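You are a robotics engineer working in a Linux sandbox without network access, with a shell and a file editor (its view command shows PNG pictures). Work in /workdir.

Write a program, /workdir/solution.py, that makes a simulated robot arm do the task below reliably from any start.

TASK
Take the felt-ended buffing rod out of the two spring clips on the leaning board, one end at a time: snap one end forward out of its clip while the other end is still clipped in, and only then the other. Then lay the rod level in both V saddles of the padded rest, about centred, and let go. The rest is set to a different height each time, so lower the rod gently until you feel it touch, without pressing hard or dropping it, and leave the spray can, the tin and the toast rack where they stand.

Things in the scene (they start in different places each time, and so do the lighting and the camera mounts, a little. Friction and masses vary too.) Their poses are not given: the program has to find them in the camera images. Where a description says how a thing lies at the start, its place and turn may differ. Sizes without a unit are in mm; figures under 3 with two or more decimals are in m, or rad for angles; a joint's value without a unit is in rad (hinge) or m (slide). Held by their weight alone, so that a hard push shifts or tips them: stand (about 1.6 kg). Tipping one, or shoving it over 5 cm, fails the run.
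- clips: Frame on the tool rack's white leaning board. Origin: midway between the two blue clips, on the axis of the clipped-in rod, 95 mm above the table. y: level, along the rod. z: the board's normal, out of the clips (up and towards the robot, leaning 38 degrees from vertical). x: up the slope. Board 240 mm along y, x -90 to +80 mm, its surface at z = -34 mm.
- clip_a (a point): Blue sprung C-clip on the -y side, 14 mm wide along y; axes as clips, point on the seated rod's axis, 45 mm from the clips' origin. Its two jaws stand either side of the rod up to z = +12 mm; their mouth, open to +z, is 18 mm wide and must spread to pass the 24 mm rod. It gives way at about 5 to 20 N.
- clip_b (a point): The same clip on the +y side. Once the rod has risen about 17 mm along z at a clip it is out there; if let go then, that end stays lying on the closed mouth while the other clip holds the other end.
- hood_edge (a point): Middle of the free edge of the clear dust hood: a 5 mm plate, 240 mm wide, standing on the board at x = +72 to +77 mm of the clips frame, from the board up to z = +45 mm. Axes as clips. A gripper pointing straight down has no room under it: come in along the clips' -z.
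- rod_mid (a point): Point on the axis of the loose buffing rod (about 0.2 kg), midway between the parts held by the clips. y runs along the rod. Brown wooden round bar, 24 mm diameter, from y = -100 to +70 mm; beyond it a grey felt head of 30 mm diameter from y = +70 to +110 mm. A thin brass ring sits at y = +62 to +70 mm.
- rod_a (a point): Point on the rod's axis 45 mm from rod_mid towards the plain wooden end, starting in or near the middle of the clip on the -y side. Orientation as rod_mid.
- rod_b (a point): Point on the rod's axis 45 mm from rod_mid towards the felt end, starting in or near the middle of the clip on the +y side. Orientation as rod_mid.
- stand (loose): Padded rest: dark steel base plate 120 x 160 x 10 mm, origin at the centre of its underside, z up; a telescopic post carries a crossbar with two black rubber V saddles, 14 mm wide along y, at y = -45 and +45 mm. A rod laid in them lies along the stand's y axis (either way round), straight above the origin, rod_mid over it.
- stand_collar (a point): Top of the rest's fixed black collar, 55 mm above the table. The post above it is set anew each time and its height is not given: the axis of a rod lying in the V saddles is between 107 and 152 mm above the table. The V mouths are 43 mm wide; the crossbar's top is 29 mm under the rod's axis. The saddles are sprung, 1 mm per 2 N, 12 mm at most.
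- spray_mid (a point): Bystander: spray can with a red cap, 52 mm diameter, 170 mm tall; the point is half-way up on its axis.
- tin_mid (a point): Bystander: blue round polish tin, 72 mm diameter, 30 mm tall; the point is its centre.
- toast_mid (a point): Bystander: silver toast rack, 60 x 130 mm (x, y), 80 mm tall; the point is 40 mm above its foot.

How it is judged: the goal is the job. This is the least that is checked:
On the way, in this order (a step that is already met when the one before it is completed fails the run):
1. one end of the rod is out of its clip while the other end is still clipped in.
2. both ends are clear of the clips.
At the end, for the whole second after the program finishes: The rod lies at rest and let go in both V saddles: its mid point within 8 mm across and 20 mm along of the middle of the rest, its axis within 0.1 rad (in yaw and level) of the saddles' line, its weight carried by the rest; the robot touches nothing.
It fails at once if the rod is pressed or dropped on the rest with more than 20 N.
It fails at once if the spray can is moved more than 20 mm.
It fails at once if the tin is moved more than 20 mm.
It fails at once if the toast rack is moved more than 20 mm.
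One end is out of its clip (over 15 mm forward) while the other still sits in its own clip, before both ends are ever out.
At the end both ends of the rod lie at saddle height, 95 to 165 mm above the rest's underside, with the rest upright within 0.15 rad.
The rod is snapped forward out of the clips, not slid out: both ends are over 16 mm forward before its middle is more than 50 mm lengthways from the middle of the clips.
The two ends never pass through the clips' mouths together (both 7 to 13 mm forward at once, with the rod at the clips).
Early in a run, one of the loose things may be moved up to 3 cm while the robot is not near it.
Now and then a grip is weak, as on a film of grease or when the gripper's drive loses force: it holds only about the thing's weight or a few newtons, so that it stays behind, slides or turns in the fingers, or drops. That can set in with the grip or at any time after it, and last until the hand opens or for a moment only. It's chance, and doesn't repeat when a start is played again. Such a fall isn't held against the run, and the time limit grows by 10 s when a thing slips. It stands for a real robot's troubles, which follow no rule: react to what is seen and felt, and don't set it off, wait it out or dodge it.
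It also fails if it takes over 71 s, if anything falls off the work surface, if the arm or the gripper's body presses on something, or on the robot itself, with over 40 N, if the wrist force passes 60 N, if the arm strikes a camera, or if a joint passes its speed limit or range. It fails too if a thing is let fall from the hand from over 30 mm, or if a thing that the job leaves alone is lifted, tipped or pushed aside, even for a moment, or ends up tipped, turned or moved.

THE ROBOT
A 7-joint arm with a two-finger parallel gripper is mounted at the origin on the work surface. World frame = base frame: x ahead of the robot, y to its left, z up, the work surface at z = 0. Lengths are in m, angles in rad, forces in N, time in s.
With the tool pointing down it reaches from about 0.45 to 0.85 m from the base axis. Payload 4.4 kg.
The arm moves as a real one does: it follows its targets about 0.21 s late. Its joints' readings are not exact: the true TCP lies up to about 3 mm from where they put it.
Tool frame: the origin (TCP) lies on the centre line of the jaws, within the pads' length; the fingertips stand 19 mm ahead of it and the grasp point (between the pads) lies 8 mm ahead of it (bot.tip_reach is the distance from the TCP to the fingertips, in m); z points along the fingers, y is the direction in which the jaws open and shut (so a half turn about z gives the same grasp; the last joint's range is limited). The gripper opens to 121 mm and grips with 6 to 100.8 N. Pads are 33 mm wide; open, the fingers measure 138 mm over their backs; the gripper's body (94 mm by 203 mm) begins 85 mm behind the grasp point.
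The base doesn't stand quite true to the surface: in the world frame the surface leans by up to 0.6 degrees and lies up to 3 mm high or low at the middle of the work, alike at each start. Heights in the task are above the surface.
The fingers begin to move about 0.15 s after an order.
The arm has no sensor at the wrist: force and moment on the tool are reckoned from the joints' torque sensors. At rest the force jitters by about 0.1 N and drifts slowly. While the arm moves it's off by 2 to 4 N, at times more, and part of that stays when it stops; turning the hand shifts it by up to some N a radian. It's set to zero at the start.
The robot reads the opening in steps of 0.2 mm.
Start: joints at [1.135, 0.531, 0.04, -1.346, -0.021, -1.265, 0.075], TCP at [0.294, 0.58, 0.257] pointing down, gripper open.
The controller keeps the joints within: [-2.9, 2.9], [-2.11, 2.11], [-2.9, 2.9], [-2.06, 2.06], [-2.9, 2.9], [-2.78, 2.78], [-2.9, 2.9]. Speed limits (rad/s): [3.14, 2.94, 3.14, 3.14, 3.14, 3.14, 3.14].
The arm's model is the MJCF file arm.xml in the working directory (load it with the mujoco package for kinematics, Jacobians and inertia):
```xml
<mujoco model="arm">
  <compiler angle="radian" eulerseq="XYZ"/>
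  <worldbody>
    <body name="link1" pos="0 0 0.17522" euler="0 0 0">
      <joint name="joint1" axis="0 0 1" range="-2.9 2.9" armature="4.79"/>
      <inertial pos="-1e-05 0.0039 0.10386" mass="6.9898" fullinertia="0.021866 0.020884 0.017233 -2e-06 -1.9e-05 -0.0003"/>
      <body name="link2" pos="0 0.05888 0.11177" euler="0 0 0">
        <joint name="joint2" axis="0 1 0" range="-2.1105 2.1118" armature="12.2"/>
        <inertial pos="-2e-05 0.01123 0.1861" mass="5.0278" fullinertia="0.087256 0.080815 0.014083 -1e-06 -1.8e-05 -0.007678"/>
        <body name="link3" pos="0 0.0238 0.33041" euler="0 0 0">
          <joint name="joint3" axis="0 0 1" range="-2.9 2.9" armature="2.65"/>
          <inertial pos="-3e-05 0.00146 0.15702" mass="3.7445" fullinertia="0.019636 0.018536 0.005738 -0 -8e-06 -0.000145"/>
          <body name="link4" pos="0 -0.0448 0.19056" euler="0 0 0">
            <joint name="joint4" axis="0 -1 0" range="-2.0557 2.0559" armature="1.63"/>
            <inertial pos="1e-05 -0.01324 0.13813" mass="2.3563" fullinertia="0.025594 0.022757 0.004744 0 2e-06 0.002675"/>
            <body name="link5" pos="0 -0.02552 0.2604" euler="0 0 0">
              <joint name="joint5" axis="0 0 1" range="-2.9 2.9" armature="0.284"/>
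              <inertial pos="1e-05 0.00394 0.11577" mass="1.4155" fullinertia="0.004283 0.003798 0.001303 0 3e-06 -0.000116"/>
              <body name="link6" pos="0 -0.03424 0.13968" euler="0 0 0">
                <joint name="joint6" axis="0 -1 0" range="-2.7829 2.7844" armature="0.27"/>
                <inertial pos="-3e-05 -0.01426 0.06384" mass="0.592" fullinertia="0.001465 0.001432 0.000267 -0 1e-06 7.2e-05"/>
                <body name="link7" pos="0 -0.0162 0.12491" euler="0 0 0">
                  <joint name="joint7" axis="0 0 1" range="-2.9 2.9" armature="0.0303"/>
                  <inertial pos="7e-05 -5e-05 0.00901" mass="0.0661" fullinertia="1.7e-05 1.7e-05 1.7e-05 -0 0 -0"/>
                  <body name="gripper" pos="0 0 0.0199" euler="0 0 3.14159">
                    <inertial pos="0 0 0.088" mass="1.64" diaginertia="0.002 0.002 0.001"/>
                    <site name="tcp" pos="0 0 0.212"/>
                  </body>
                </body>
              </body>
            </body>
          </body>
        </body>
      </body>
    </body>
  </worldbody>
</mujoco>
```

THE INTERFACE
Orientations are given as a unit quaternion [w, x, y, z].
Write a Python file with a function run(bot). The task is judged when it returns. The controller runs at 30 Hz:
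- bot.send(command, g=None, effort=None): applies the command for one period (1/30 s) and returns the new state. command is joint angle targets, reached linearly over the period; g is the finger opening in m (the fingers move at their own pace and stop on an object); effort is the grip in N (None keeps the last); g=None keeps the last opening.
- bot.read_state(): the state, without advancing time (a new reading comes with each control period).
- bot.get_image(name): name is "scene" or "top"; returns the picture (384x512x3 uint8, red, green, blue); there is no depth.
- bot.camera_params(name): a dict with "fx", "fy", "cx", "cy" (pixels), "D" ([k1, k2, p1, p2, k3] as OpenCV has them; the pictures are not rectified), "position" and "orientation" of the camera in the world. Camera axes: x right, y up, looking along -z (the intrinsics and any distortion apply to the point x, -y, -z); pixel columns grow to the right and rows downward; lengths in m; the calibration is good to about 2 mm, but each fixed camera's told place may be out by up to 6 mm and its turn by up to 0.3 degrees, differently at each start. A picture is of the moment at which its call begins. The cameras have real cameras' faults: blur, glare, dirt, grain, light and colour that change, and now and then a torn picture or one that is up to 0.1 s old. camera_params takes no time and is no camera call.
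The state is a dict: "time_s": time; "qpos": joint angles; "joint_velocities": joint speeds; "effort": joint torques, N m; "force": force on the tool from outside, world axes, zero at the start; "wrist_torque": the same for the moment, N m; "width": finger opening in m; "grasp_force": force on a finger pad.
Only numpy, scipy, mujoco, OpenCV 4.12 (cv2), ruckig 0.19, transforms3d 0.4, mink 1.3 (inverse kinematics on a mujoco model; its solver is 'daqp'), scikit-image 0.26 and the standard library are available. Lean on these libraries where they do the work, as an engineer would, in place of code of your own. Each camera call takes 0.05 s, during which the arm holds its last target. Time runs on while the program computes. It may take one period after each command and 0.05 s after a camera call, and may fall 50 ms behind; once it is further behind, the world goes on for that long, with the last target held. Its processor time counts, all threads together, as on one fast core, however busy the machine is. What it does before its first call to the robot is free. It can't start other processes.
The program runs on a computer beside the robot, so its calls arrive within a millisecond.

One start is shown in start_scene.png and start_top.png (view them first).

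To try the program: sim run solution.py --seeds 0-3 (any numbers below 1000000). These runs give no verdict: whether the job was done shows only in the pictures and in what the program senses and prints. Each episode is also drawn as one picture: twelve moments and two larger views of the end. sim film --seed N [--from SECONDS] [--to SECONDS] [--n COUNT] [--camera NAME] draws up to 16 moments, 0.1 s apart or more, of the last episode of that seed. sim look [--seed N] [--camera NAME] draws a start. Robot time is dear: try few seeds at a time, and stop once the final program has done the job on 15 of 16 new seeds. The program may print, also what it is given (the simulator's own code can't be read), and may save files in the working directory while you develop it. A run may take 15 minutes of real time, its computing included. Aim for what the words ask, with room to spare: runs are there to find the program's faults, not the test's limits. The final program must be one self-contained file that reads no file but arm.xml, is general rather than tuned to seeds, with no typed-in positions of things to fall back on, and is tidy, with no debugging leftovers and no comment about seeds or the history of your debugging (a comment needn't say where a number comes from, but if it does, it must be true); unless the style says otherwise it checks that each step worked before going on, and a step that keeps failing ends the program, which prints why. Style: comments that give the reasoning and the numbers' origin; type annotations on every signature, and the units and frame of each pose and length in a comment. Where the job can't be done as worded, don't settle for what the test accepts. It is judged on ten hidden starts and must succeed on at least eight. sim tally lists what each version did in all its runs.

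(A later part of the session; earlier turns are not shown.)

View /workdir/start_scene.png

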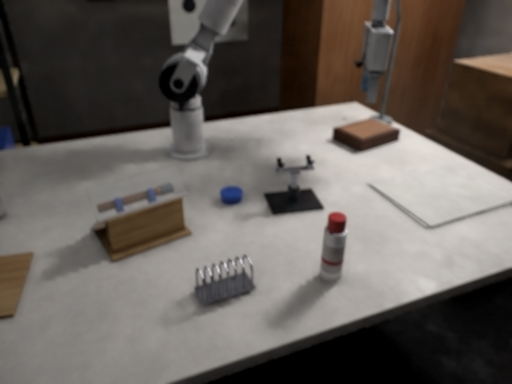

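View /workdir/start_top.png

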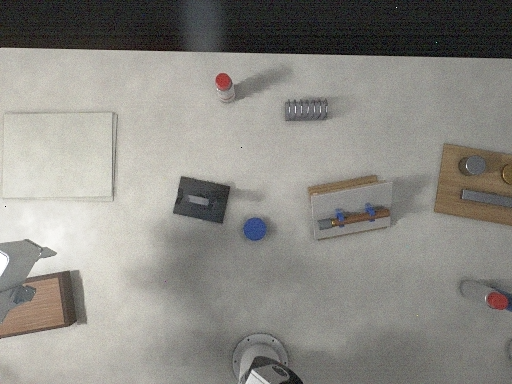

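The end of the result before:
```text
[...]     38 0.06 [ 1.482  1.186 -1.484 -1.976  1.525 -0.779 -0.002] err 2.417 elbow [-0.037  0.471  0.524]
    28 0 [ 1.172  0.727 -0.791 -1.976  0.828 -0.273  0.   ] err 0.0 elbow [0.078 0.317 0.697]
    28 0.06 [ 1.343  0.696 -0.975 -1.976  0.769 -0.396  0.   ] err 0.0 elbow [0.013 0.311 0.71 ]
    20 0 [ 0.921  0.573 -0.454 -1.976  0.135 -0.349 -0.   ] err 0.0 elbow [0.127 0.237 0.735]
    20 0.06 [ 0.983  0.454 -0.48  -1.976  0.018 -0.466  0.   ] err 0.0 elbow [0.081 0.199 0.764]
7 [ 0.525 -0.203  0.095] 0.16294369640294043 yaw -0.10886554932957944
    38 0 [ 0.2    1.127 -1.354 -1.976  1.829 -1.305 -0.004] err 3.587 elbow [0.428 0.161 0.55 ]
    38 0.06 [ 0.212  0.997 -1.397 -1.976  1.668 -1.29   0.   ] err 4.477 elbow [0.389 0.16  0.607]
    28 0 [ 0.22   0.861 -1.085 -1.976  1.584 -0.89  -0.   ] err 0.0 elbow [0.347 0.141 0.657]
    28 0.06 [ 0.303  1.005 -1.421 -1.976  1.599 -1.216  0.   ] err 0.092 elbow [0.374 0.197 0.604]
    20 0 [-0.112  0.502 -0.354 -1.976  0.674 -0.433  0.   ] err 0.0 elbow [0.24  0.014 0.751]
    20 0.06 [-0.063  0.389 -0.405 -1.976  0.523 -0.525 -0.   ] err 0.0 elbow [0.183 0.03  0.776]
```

```bash
cd /workdir; cat > probe.py <<'E'
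import numpy as np, pickle, mujoco
from scipy.optimize import least_squares
from scipy.spatial.transform import Rotation as Ro
m=mujoco.MjModel.from_xml_path('arm.xml');dd=mujoco.MjData(m)
def fk(q):
    dd.qpos[:]=q;mujoco.mj_kinematics(m,dd);return dd.site_xpos[0].copy(),dd.site_xmat[0].reshape(3,3).copy()
lim=np.array([2.9,2.11,2.9,2.056,2.9,2.78,2.9])-.08
def ik(p,R,q0):
    def res(q):
        a,b=fk(q);return np.r_[(a-p)*100,Ro.from_matrix(b@R.T).as_rotvec()*30,(q-q0)*.01]
    return least_squares(res,q0,bounds=(-lim,lim)).x
q0=np.array([1.135, 0.531, 0.04, -1.346, -0.021, -1.265, 0.075])
qa=np.array([0,-.75,0,-1.9,0,-.42,0.])
Rd=fk(np.array([0,.531,0,-1.346,0,-1.265,0]))[1]
qb=ik(np.array([.6,0,.32]),Rd,np.array([0,.531,0,-1.346,0,-1.265,0]))
qc=ik(np.array([.6,0,.29]),Rd,qb);qd=ik(np.array([.61,0,.29]),Rd,qc)
print(fk(q0),fk(qa),Rd)
def run(bot):
    L=[];d={n+'_p':bot.camera_params(n) for n in('top','scene')};d['im']=[]
    def mv(a,b,T,g=None,lin=False):
        n=int(T*30)
        for i in range(1,n+1):
            s=i/n
            if not lin:s=s**3*(10-15*s+6*s*s)
            q=a+(b-a)*s;st=bot.send(q,g);st['cmd']=q;L.append(st)
    mv(q0,qa,2.5)
    for g in(.121,.05,.024):
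        mv(qa,qa,.9,g);d['im'].append((L[-1],bot.get_image('top'),bot.get_image('scene')))
    mv(qa,qb,2.5);mv(qb,qb,1);d['im'].append((L[-1],bot.get_image('top'),bot.get_image('scene')))
    mv(qb,qc,3.5,lin=True);mv(qc,qc,.7);mv(qc,qd,1,lin=True);mv(qd,qd,.7);mv(qd,qc,1,lin=True);mv(qc,qc,.7);mv(qc,qb,1,lin=True);mv(qb,qb,.7)
    d['L']=L;pickle.dump(d,open('data/probe.pkl','wb'))
E
python probe.py; sim run probe.py --seeds 0; python -c "import matplotlib"
```

```text
(array([0.29439515, 0.57937897, 0.25753503]), array([[ 4.52863164e-01,  8.91580009e-01, -2.06145050e-04],
       [ 8.91580033e-01, -4.52863155e-01,  9.32551135e-05],
       [-1.02111026e-05, -2.26026616e-04, -9.99999974e-01]])) (array([ 0.36687514, -0.03808   ,  0.83188974]), array([[-7.96326711e-04, -2.11312443e-09,  9.99999683e-01],
       [ 2.65358979e-06, -1.00000000e+00,  0.00000000e+00],
       [ 9.99999683e-01,  2.65358895e-06,  7.96326711e-04]])) [[ 9.99999917e-01  2.65358957e-06 -4.07346399e-04]
 [ 2.65358979e-06 -1.00000000e+00 -1.03397577e-25]
 [-4.07346399e-04 -1.08093025e-09 -9.99999917e-01]]
seed 0: ran (19.7 s)
  peaks (forces smoothed over 0.04 s; joint_speed as a share of its limit): {'wrist_N': 1.6, 'joint_speed': 0.32}
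  printed:
    (array([0.29439515, 0.57937897, 0.25753503]), array([[ 4.52863164e-01,  8.91580009e-01, -2.06145050e-04],
           [ 8.91580033e-01, -4.52863155e-01,  9.32551135e-05],
           [-1.02111026e-05, -2.26026616e-04, -9.99999974e-01]])) (array([ 0.36687514, -0.03808   ,  0.83188974]), array([[-7.96326711e-04, -2.11312443e-09,  9.99999683e-01],
           [ 2.65358979e-06, -1.00000000e+00,  0.00000000e+00],
           [ 9.99999683e-01,  2.65358895e-06,  7.96326711e-04]])) [[ 9.99999917e-01  2.65358957e-06 -4.07346399e-04]
     [ 2.65358979e-06 -1.00000000e+00 -1.03397577e-25]
     [-4.07346399e-04 -1.08093025e-09 -9.99999917e-01]]
seed 0 drawn, picture: /workdir/pics/film_9_0.png
1 run
Traceback (most recent call last):
  File "<string>", line 1, in <module>
    import matplotlib
ModuleNotFoundError: No module named 'matplotlib'
```

```bash
cd /workdir; python -c "
import cv2,pickle,numpy as np
from probe import fk
np.set_printoptions(precision=2,suppress=True,linewidth=150)
d=pickle.load(open('data/probe.pkl','rb'))
I=[cv2.resize(x[1][130:384,130:440,::-1],None,fx=2,fy=2,interpolation=cv2.INTER_CUBIC) for x in d['im'][:3]]
cv2.imwrite('pics/z.png',np.hstack(I))
for s in d['L'][::5]: print('%.2f'%s['time_s'],fk(s['cmd'])[0]*1e3,(fk(s['qpos'])[0]-fk(s['cmd'])[0])*1e3,s['force'],s['wrist_torque'],s['width'])
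"
```

View /workdir/pics/z.png

```text
(array([0.29439515, 0.57937897, 0.25753503]), array([[ 4.52863164e-01,  8.91580009e-01, -2.06145050e-04],
       [ 8.91580033e-01, -4.52863155e-01,  9.32551135e-05],
       [-1.02111026e-05, -2.26026616e-04, -9.99999974e-01]])) (array([ 0.36687514, -0.03808   ,  0.83188974]), array([[-7.96326711e-04, -2.11312443e-09,  9.99999683e-01],
       [ 2.65358979e-06, -1.00000000e+00,  0.00000000e+00],
       [ 9.99999683e-01,  2.65358895e-06,  7.96326711e-04]])) [[ 9.99999917e-01  2.65358957e-06 -4.07346399e-04]
 [ 2.65358979e-06 -1.00000000e+00 -1.03397577e-25]
 [-4.07346399e-04 -1.08093025e-09 -9.99999917e-01]]
0.03 [294.41 579.37 257.55] [-0.4  -0.06 -0.77] [ 0.07  0.01 -0.04] [-0.01 -0.01 -0.  ] 0.1212
0.20 [297.54 578.13 260.35] [-3.54  1.23 -3.56] [-0.53  0.08 -0.61] [-0.    0.06  0.02] 0.1212
0.37 [311.62 572.1  273.15] [-14.36   6.24 -13.26] [-1.7   0.84 -1.33] [0.08 0.23 0.02] 0.1212
0.53 [340.78 557.29 300.66] [-30.85  15.77 -28.9 ] [-1.07  1.95 -1.86] [ 0.16  0.11 -0.02] 0.1212
0.70 [383.97 528.67 344.68] [-46.63  30.7  -47.3 ] [-1.3   1.22 -2.  ] [-0.07  0.21  0.03] 0.1212
0.87 [434.73 481.04 404.27] [-56.76  52.34 -66.12] [-1.29  1.59 -0.87] [-0.1   0.38  0.09] 0.1212
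1.03 [482.11 412.04 475.77] [-54.85  77.54 -81.26] [-0.38  1.92  0.23] [-0.18  0.43  0.09] 0.1212
1.20 [513.81 325.2  553.07] [-38.48  99.64 -89.62] [2.2  1.13 0.12] [-0.45  0.34 -0.1 ] 0.1212
1.37 [521.31 230.56 628.78] [-11.33 110.96 -89.35] [1.72 0.95 0.47] [-0.54  0.67 -0.05] 0.1212
1.53 [504.07 141.32 695.92] [ 17.84 107.17 -80.73] [-0.28 -1.19  2.05] [-0.56  0.99 -0.01] 0.1212
1.70 [469.78  68.39 749.77] [ 39.26  90.02 -66.06] [ 0.47 -2.82  3.4 ] [-0.43  0.94 -0.3 ] 0.1212
1.87 [430.48  16.57 788.6 ] [ 47.16  66.1  -48.76] [-0.41 -1.42  2.07] [-0.33  1.28 -0.07] 0.1212
2.03 [397.16 -15.32 813.37] [ 41.79  42.36 -32.1 ] [-0.91 -2.68  3.71] [-0.09  1.09 -0.32] 0.1212
2.20 [376.13 -31.65 826.56] [ 27.97  23.14 -17.97] [-2.63 -0.93  2.92] [-0.01  1.21  0.01] 0.1212
2.37 [367.79 -37.46 831.38] [12.62  9.64 -7.34] [-1.88 -3.52  2.24] [ 0.05  1.31 -0.53] 0.1212
2.53 [366.88 -38.08 831.89] [ 3.86  2.81 -2.23] [-1.49 -2.34  3.86] [ 0.17  1.03 -0.34] 0.1212
2.70 [366.88 -38.08 831.89] [ 1.67  0.94 -1.05] [-0.41 -2.17  2.39] [ 0.1   1.27 -0.36] 0.12100000000000001
2.87 [366.88 -38.08 831.89] [ 0.93  0.52 -0.59] [-0.77 -2.67  2.8 ] [ 0.13  1.19 -0.41] 0.12100000000000001
3.03 [366.88 -38.08 831.89] [ 0.42  0.26 -0.26] [ 0.48 -1.71  2.51] [ 0.11  1.25 -0.31] 0.12100000000000001
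3.20 [366.88 -38.08 831.89] [ 0.15  0.12 -0.09] [ 0.85 -2.21  2.36] [ 0.1   1.28 -0.4 ] 0.12100000000000001
3.37 [366.88 -38.08 831.89] [ 0.06  0.04 -0.03] [ 0.52 -2.38  2.82] [ 0.13  1.21 -0.43] 0.12100000000000001
3.63 [366.88 -38.08 831.89] [ 0.02  0.01 -0.03] [ 0.11 -2.04  2.76] [ 0.13  1.19 -0.35] 0.12100000000000001
3.80 [366.88 -38.08 831.89] [ 0.01 -0.02 -0.  ] [ 0.12 -2.01  2.74] [ 0.12  1.2  -0.33] 0.1032
3.97 [366.88 -38.08 831.89] [ 0.02 -0.01  0.01] [ 0.12 -2.03  2.76] [ 0.11  1.21 -0.33] 0.076
4.13 [366.88 -38.08 831.89] [-0.01  0.03  0.02] [ 0.18 -2.03  2.85] [ 0.12  1.2  -0.34] 0.0524
4.30 [366.88 -38.08 831.89] [-0.02 -0.01  0.03] [ 0.2  -1.93  2.76] [ 0.12  1.2  -0.33] 0.05
4.57 [366.88 -38.08 831.89] [-0.    0.01 -0.02] [ 0.16 -1.99  2.75] [ 0.12  1.21 -0.34] 0.05
4.73 [366.88 -38.08 831.89] [ 0.   -0.01  0.01] [ 0.11 -1.98  2.77] [ 0.12  1.21 -0.32] 0.0422
4.90 [366.88 -38.08 831.89] [ 0.01 -0.    0.01] [ 0.1  -1.95  2.73] [ 0.12  1.2  -0.34] 0.025
5.07 [366.88 -38.08 831.89] [ 0.   -0.02  0.03] [ 0.08 -1.99  2.7 ] [ 0.12  1.21 -0.33] 0.024
5.23 [366.88 -38.08 831.89] [-0.01  0.01 -0.01] [ 0.04 -2.04  2.82] [ 0.12  1.19 -0.34] 0.024
5.40 [366.88 -38.08 831.89] [ 0. -0. -0.] [ 0.04 -1.98  2.71] [ 0.13  1.21 -0.33] 0.024
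5.67 [368.35 -38.02 830.86] [-1.45 -0.06  1.01] [ 0.09 -2.09  2.77] [ 0.13  1.21 -0.35] 0.024
5.83 [377.35 -37.65 824.43] [-9.26 -0.43  6.36] [-1.14 -0.97  2.65] [ 0.1   1.21 -0.14] 0.024
6.00 [397.82 -36.69 808.78] [-21.32  -1.41  15.98] [-1.39 -0.97  2.72] [ 0.08  1.24 -0.13] 0.024
6.17 [429.69 -34.9  781.21] [-34.08  -2.43  29.21] [-0.44 -2.46  4.49] [ 0.16  0.95 -0.42] 0.024
6.33 [469.37 -32.04 740.22] [-43.93  -3.55  44.9 ] [-0.43 -2.36  3.7 ] [ 0.06  1.08 -0.4 ] 0.024
6.50 [510.99 -28.04 686.24] [-47.63  -4.88  60.85] [-1.78 -3.18  3.86] [-0.02  1.03 -0.46] 0.024
6.67 [548.26 -23.12 622.29] [-43.85  -6.11  73.76] [-0.08 -1.67  3.83] [-0.01  0.93 -0.22] 0.024
6.83 [576.55 -17.75 553.79] [-34.15  -6.72  80.55] [ 1.25 -2.7   1.83] [-0.24  1.   -0.41] 0.024
7.00 [594.17 -12.54 487.26] [-21.79  -6.69  79.73] [ 1.45 -2.52  2.04] [-0.28  0.72 -0.36] 0.024
7.17 [602.34  -8.01 428.6 ] [-10.33  -6.02  71.57] [ 3.   -0.77  2.18] [-0.1   0.26 -0.2 ] 0.024
7.33 [604.11  -4.49 381.9 ] [-2.18 -4.89 58.01] [ 2.15 -2.15  0.75] [-0.32  0.23 -0.22] 0.024
7.50 [602.84  -2.08 348.96] [ 1.98 -3.58 41.73] [ 3.71 -1.29  0.93] [-0.18 -0.29 -0.23] 0.024
7.67 [601.11  -0.68 329.51] [ 2.91 -2.33 25.33] [ 2.83 -0.88 -0.52] [-0.17 -0.29 -0.15] 0.024
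7.83 [600.17  -0.09 321.32] [ 2.   -1.24 11.35] [ 2.99 -1.62  0.21] [-0.28 -0.44 -0.17] 0.024
8.00 [600.  -0. 320.] [ 0.74 -0.48  3.7 ] [ 2.05 -2.2   0.37] [-0.39 -0.35 -0.13] 0.024
8.17 [600.  -0. 320.] [ 0.19 -0.15  1.64] [ 2.83 -1.85  0.  ] [-0.34 -0.5  -0.15] 0.024
8.33 [600.  -0. 320.] [ 0.01 -0.02  0.99] [ 1.97 -2.88  1.52] [-0.44 -0.36 -0.14] 0.024
8.50 [600.  -0. 320.] [-0.03  0.    0.46] [ 2.41 -2.37  0.83] [-0.4  -0.43 -0.14] 0.024
8.67 [600.  -0. 320.] [-0.03 -0.01  0.17] [ 1.93 -2.48  0.47] [-0.41 -0.35 -0.12] 0.024
8.83 [600.  -0. 320.] [-0.01  0.02  0.06] [ 2.18 -2.34  0.48] [-0.4  -0.4  -0.14] 0.024
9.00 [600.  -0. 320.] [-0.    0.06  0.01] [ 2.07 -2.46  0.6 ] [-0.43 -0.38 -0.13] 0.024
9.27 [600.04   0.01 318.56] [-0.05 -0.06  1.4 ] [ 1.86 -2.47  1.05] [-0.4  -0.34 -0.12] 0.024
9.43 [600.08   0.01 317.13] [0.18 0.05 2.15] [ 1.24 -2.66  0.  ] [-0.47 -0.21 -0.09] 0.024
9.60 [600.12   0.02 315.69] [ 0.01 -0.02  1.92] [ 1.77 -3.16  0.04] [-0.56 -0.32 -0.12] 0.024
9.77 [600.15   0.02 314.26] [-0.01 -0.08  1.81] [ 1.68 -3.77  0.15] [-0.65 -0.32 -0.13] 0.024
9.93 [600.17   0.02 312.82] [-0.03 -0.04  1.75] [ 1.94 -3.64  1.75] [-0.59 -0.38 -0.14] 0.024
10.10 [600.19   0.03 311.39] [-0.03  0.01  1.72] [ 2.18 -2.06  1.5 ] [-0.32 -0.41 -0.12] 0.024
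10.27 [600.21   0.03 309.96] [-0.03 -0.    1.72] [ 2.72 -3.32  0.08] [-0.6  -0.49 -0.17] 0.024
10.43 [600.22   0.03 308.53] [-0.02 -0.    1.69] [ 2.59 -2.34 -0.04] [-0.43 -0.46 -0.16] 0.024
10.60 [600.23   0.03 307.09] [-0.02 -0.04  1.7 ] [ 2.34 -1.96  0.47] [-0.35 -0.41 -0.13] 0.024
10.77 [600.24   0.03 305.66] [0.01 0.01 1.71] [ 1.95 -1.96  0.76] [-0.32 -0.36 -0.12] 0.024
10.93 [600.24   0.03 304.24] [0.01 0.03 1.68] [ 1.81 -1.66 -0.25] [-0.31 -0.32 -0.1 ] 0.024
11.10 [600.23   0.03 302.81] [-0.02 -0.01  1.71] [ 1.79 -2.7  -0.95] [-0.52 -0.31 -0.13] 0.024
11.27 [600.22   0.03 301.38] [0.01 0.03 1.73] [ 0.6  -2.62 -0.97] [-0.52 -0.11 -0.07] 0.024
11.43 [600.21   0.03 299.96] [0.   0.01 1.69] [ 1.6  -2.05 -1.18] [-0.44 -0.27 -0.1 ] 0.024
11.60 [600.19   0.03 298.53] [ 0.01 -0.01  1.68] [ 1.81 -1.71  0.01] [-0.32 -0.34 -0.11] 0.024
11.77 [600.17   0.02 297.11] [0.03 0.   1.69] [ 2.48 -2.36 -0.19] [-0.44 -0.44 -0.16] 0.024
11.93 [600.15   0.02 295.68] [ 0.03 -0.01  1.68] [ 4.1  -1.8  -0.39] [-0.33 -0.72 -0.21] 0.024
12.10 [600.12   0.02 294.26] [0.04 0.01 1.7 ] [ 2.91 -2.53 -0.41] [-0.47 -0.52 -0.15] 0.024
12.27 [600.08   0.01 292.84] [0.03 0.01 1.7 ] [ 1.41 -1.46 -0.71] [-0.31 -0.26 -0.08] 0.024
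12.43 [600.04   0.01 291.42] [0.01 0.03 1.67] [ 1.9  -1.55 -0.3 ] [-0.32 -0.35 -0.1 ] 0.024
12.60 [600.  -0. 290.] [0.06 0.   1.7 ] [ 3.2  -1.32  0.15] [-0.24 -0.56 -0.16] 0.024
12.77 [600.  -0. 290.] [-0.02 -0.02  0.49] [ 3.1  -0.89 -0.04] [-0.17 -0.55 -0.15] 0.024
12.93 [600.  -0. 290.] [ 0.01 -0.01  0.12] [ 3.29 -1.72  0.21] [-0.31 -0.58 -0.18] 0.024
13.10 [600.  -0. 290.] [ 0.03 -0.04  0.08] [ 3.58 -1.79  0.27] [-0.31 -0.63 -0.18] 0.024
13.27 [600.  -0. 290.] [0.03 0.01 0.06] [ 3.42 -2.03  0.23] [-0.37 -0.6  -0.19] 0.024
13.43 [601.34   0.   290.01] [-1.33  0.01 -0.09] [ 2.65 -1.72  0.35] [-0.31 -0.49 -0.15] 0.024
13.60 [603.01   0.01 290.02] [-2.07  0.05 -0.48] [ 2.66 -2.53  0.35] [-0.44 -0.5  -0.17] 0.024
13.77 [604.68   0.01 290.02] [-2.05  0.13 -0.2 ] [ 3.09 -2.72 -1.44] [-0.56 -0.52 -0.17] 0.024
13.93 [606.35   0.01 290.02] [-2.03  0.42 -0.1 ] [ 0.86 -2.14 -0.34] [-0.41 -0.16 -0.07] 0.024
14.10 [608.01   0.   290.01] [-1.98  0.21 -0.02] [ 1.1  -1.57 -0.11] [-0.31 -0.21 -0.08] 0.024
14.27 [609.67   0.   290.  ] [-1.99  0.04 -0.03] [ 0.76 -1.83 -0.27] [-0.34 -0.14 -0.07] 0.024
14.43 [610.   0. 290.] [-0.77  0.01 -0.04] [ 1.75 -3.14 -0.44] [-0.56 -0.3  -0.12] 0.024
14.60 [610.   0. 290.] [-0.21 -0.01 -0.06] [ 1.45 -3.23 -0.62] [-0.62 -0.24 -0.11] 0.024
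14.77 [610.   0. 290.] [-0.06 -0.04  0.03] [ 1.55 -2.83 -0.98] [-0.56 -0.26 -0.11] 0.024
14.93 [610.   0. 290.] [-0.02 -0.02  0.04] [ 1.68 -2.99 -1.02] [-0.58 -0.29 -0.12] 0.024
15.10 [609.01   0.   290.01] [ 0.98 -0.    0.02] [ 1.54 -2.97 -0.87] [-0.58 -0.25 -0.1 ] 0.024
15.27 [607.35   0.01 290.01] [ 2.11 -0.07 -0.21] [ 1.6  -3.03 -0.91] [-0.58 -0.26 -0.09] 0.024
15.43 [605.68   0.01 290.02] [ 2.02 -0.19 -0.27] [ 2.14 -3.25 -1.6 ] [-0.66 -0.36 -0.15] 0.024
15.60 [604.01   0.01 290.02] [ 2.04 -0.45  0.01] [ 2.81 -3.19 -1.11] [-0.62 -0.49 -0.17] 0.024
15.77 [602.34   0.01 290.01] [ 2.   -0.24  0.03] [ 3.81 -1.65 -1.32] [-0.38 -0.65 -0.19] 0.024
15.93 [600.67   0.   290.  ] [ 1.98 -0.02  0.  ] [ 2.41 -0.32 -1.25] [-0.14 -0.41 -0.12] 0.024
16.10 [600.  -0. 290.] [1.03 0.02 0.02] [ 2.54 -1.16 -0.75] [-0.26 -0.42 -0.13] 0.024
16.27 [600.  -0. 290.] [0.25 0.02 0.07] [ 2.45 -1.73 -0.1 ] [-0.31 -0.43 -0.13] 0.024
16.43 [600.  -0. 290.] [ 0.07 -0.03 -0.03] [ 1.97 -1.86 -0.25] [-0.36 -0.35 -0.12] 0.024
16.60 [600.  -0. 290.] [ 0.03  0.01 -0.04] [ 2.4  -1.65 -0.39] [-0.34 -0.42 -0.13] 0.024
16.77 [600.06   0.01 291.99] [-0.06 -0.02 -2.01] [ 2.24 -1.6  -0.7 ] [-0.31 -0.39 -0.13] 0.024
16.93 [600.17   0.02 296.96] [-0.47 -0.03 -5.64] [ 2.81 -3.28 -1.71] [-0.65 -0.49 -0.17] 0.024
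17.10 [600.23   0.03 301.95] [-0.26  0.01 -5.93] [ 2.81 -2.01 -0.79] [-0.42 -0.47 -0.14] 0.024
17.27 [600.23   0.03 306.95] [-0.11  0.48 -5.92] [ 2.51 -3.3  -2.25] [-0.71 -0.41 -0.16] 0.024
17.43 [600.19   0.03 311.96] [ 0.04  0.36 -5.98] [ 1.93 -3.47 -1.21] [-0.67 -0.34 -0.14] 0.024
17.60 [600.09   0.01 316.98] [ 0.08  0.15 -6.  ] [ 1.09 -2.1  -3.43] [-0.55 -0.16 -0.08] 0.024
17.77 [600.  -0. 320.] [ 0.1   0.02 -4.01] [ 1.19 -1.21 -1.43] [-0.3  -0.22 -0.07] 0.024
17.93 [600.  -0. 320.] [ 0.11  0.   -0.87] [ 2.95 -1.91 -1.08] [-0.42 -0.51 -0.17] 0.024
18.10 [600.  -0. 320.] [-0.02  0.01 -0.3 ] [ 3.41 -1.98 -0.24] [-0.37 -0.59 -0.19] 0.024
18.27 [600.  -0. 320.] [-0.02  0.05 -0.13] [ 3.2  -2.1  -0.85] [-0.43 -0.56 -0.17] 0.024
```

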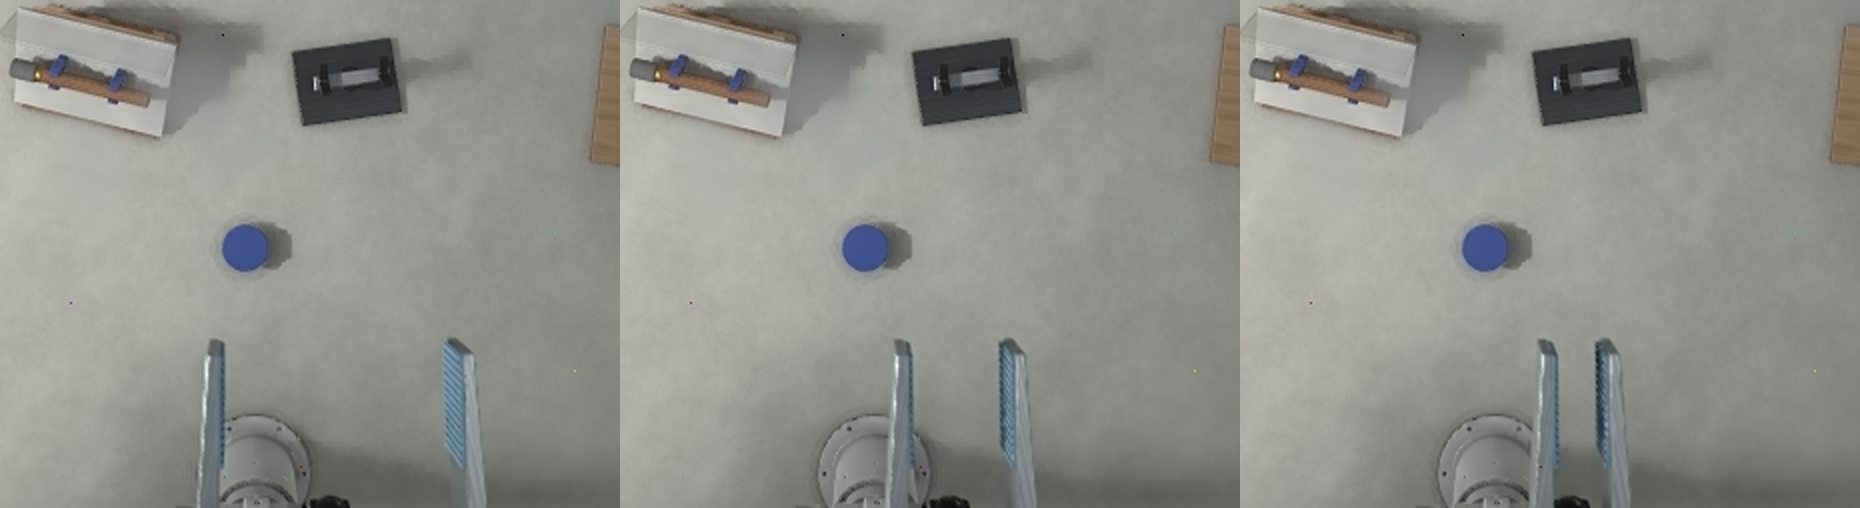

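```bash
cd /workdir; cat > t1.py <<'E'
import cv2,pickle,numpy as np
from scipy.spatial.transform import Rotation as Ro
np.set_printoptions(precision=3,suppress=True,linewidth=150)
D=[pickle.load(open(f'data/s{i}.pkl','rb')) for i in range(8)]
def proj(p,P):
    M=Ro.from_quat(p['orientation'],scalar_first=True).as_matrix();c=(P-p['position'])@M
    return np.stack([p['cx']+p['fx']*c[...,0]/-c[...,2],p['cy']+p['fy']*c[...,1]/c[...,2]],-1).astype('f4')
rows=[]
for n in('top','scene'):
    O=[]
    for d in D:
        x,y=np.meshgrid(np.arange(.11,-.11,-.001),np.arange(.11,-.11,-.001),indexing='ij')
        o=cv2.remap(np.mean(d[n],0).astype('f4'),proj(d[n+'_p'],np.stack([x,y,0*x+.01],-1)),None,cv2.INTER_CUBIC)
        o=np.clip(o/np.median(o[:40])*150,0,255).astype('u1')[...,::-1].copy()
        for a in np.arange(0,6.28,.2): o[int(110+88*np.cos(a)),int(110+88*np.sin(a))]=(0,0,255)
        O.append(o)
    rows+= [np.hstack(O[:4]),np.hstack(O[4:])]
cv2.imwrite('pics/z.png',cv2.resize(np.vstack(rows),None,fx=1.7,fy=1.7))
rows=[]
for n in('top','scene'):
    O=[]
    for d in D:
        I=np.mean(d[n],0).astype('f4')
        w=np.median(I[130:280,100:420].reshape(-1,3),0);print(n,w,np.std(np.array(d[n],'f4')[:,130:280,100:420],0).mean(),[round(x.mean(),1) for x in d[n]]);I=I/w
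        f=(I[...,0]-I[...,2])/(I[...,0]+I[...,2]+.1)
        O.append(np.clip(128+f*400,0,255).astype('u1')[90:310,70:440])
    rows+= [np.hstack(O[:4]),np.hstack(O[4:])]
cv2.imwrite('pics/z2.png',np.vstack(rows))
E
python t1.py
```

View /workdir/pics/z.png

View /workdir/pics/z2.png

```text
top [153.667 155.    148.333] 0.14516976 [np.float64(132.9), np.float64(132.9), np.float64(132.9), np.float64(132.9), np.float64(132.9), np.float64(132.9)]
top [164.    168.167 173.833] 0.28690726 [np.float64(137.8), np.float64(137.8), np.float64(137.8), np.float64(137.8), np.float64(137.8), np.float64(137.8)]
top [145.5   145.667 141.333] 3.9154084 [np.float64(117.2), np.float64(116.7), np.float64(116.5), np.float64(117.0), np.float64(117.5), np.float64(117.5)]
top [158.167 156.    149.5  ] 0.98723483 [np.float64(132.5), np.float64(132.6), np.float64(132.6), np.float64(132.5), np.float64(132.4), np.float64(132.5)]
top [157.5   149.167 145.   ] 4.642044 [np.float64(125.3), np.float64(124.5), np.float64(124.5), np.float64(125.3), np.float64(125.9), np.float64(125.6)]
top [184.    194.    203.833] 0.13386898 [np.float64(159.4), np.float64(159.4), np.float64(159.4), np.float64(159.4), np.float64(159.4), np.float64(159.4)]
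top [153.167 153.833 155.   ] 4.9681625 [np.float64(125.0), np.float64(125.8), np.float64(125.8), np.float64(125.3), np.float64(124.8), np.float64(124.9)]
top [155.833 154.833 146.833] 0.72287405 [np.float64(128.0), np.float64(128.1), np.float64(128.2), np.float64(128.2), np.float64(128.0), np.float64(128.0)]
scene [176.333 179.    170.667] 9.914863 [np.float64(130.4), np.float64(120.0), np.float64(121.4), np.float64(125.3), np.float64(135.2), np.float64(133.7)]
scene [134.5 136.5 136. ] 3.4720166 [np.float64(96.2), np.float64(93.9), np.float64(96.5), np.float64(100.1), np.float64(96.0), np.float64(96.1)]
scene [180.833 183.667 181.   ] 3.5641303 [np.float64(126.1), np.float64(129.0), np.float64(125.9), np.float64(130.9), np.float64(125.9), np.float64(126.1)]
scene [187.667 186.    180.833] 5.038515 [np.float64(129.2), np.float64(130.5), np.float64(126.5), np.float64(118.9), np.float64(126.1), np.float64(130.8)]
scene [124.333 120.833 122.667] 5.3771324 [np.float64(79.5), np.float64(75.6), np.float64(79.2), np.float64(80.4), np.float64(79.8), np.float64(79.6)]
scene [163.083 162.833 158.167] 5.086909 [np.float64(106.3), np.float64(97.6), np.float64(105.3), np.float64(101.0), np.float64(106.2), np.float64(106.4)]
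scene [205.167 199.667 196.667] 3.529786 [np.float64(122.6), np.float64(122.5), np.float64(127.8), np.float64(122.4), np.float64(118.7), np.float64(122.2)]
scene [32.667 31.833 31.5  ] 0.7137752 [np.float64(19.4), np.float64(19.4), np.float64(19.4), np.float64(19.4), np.float64(19.4), np.float64(20.2)]
```

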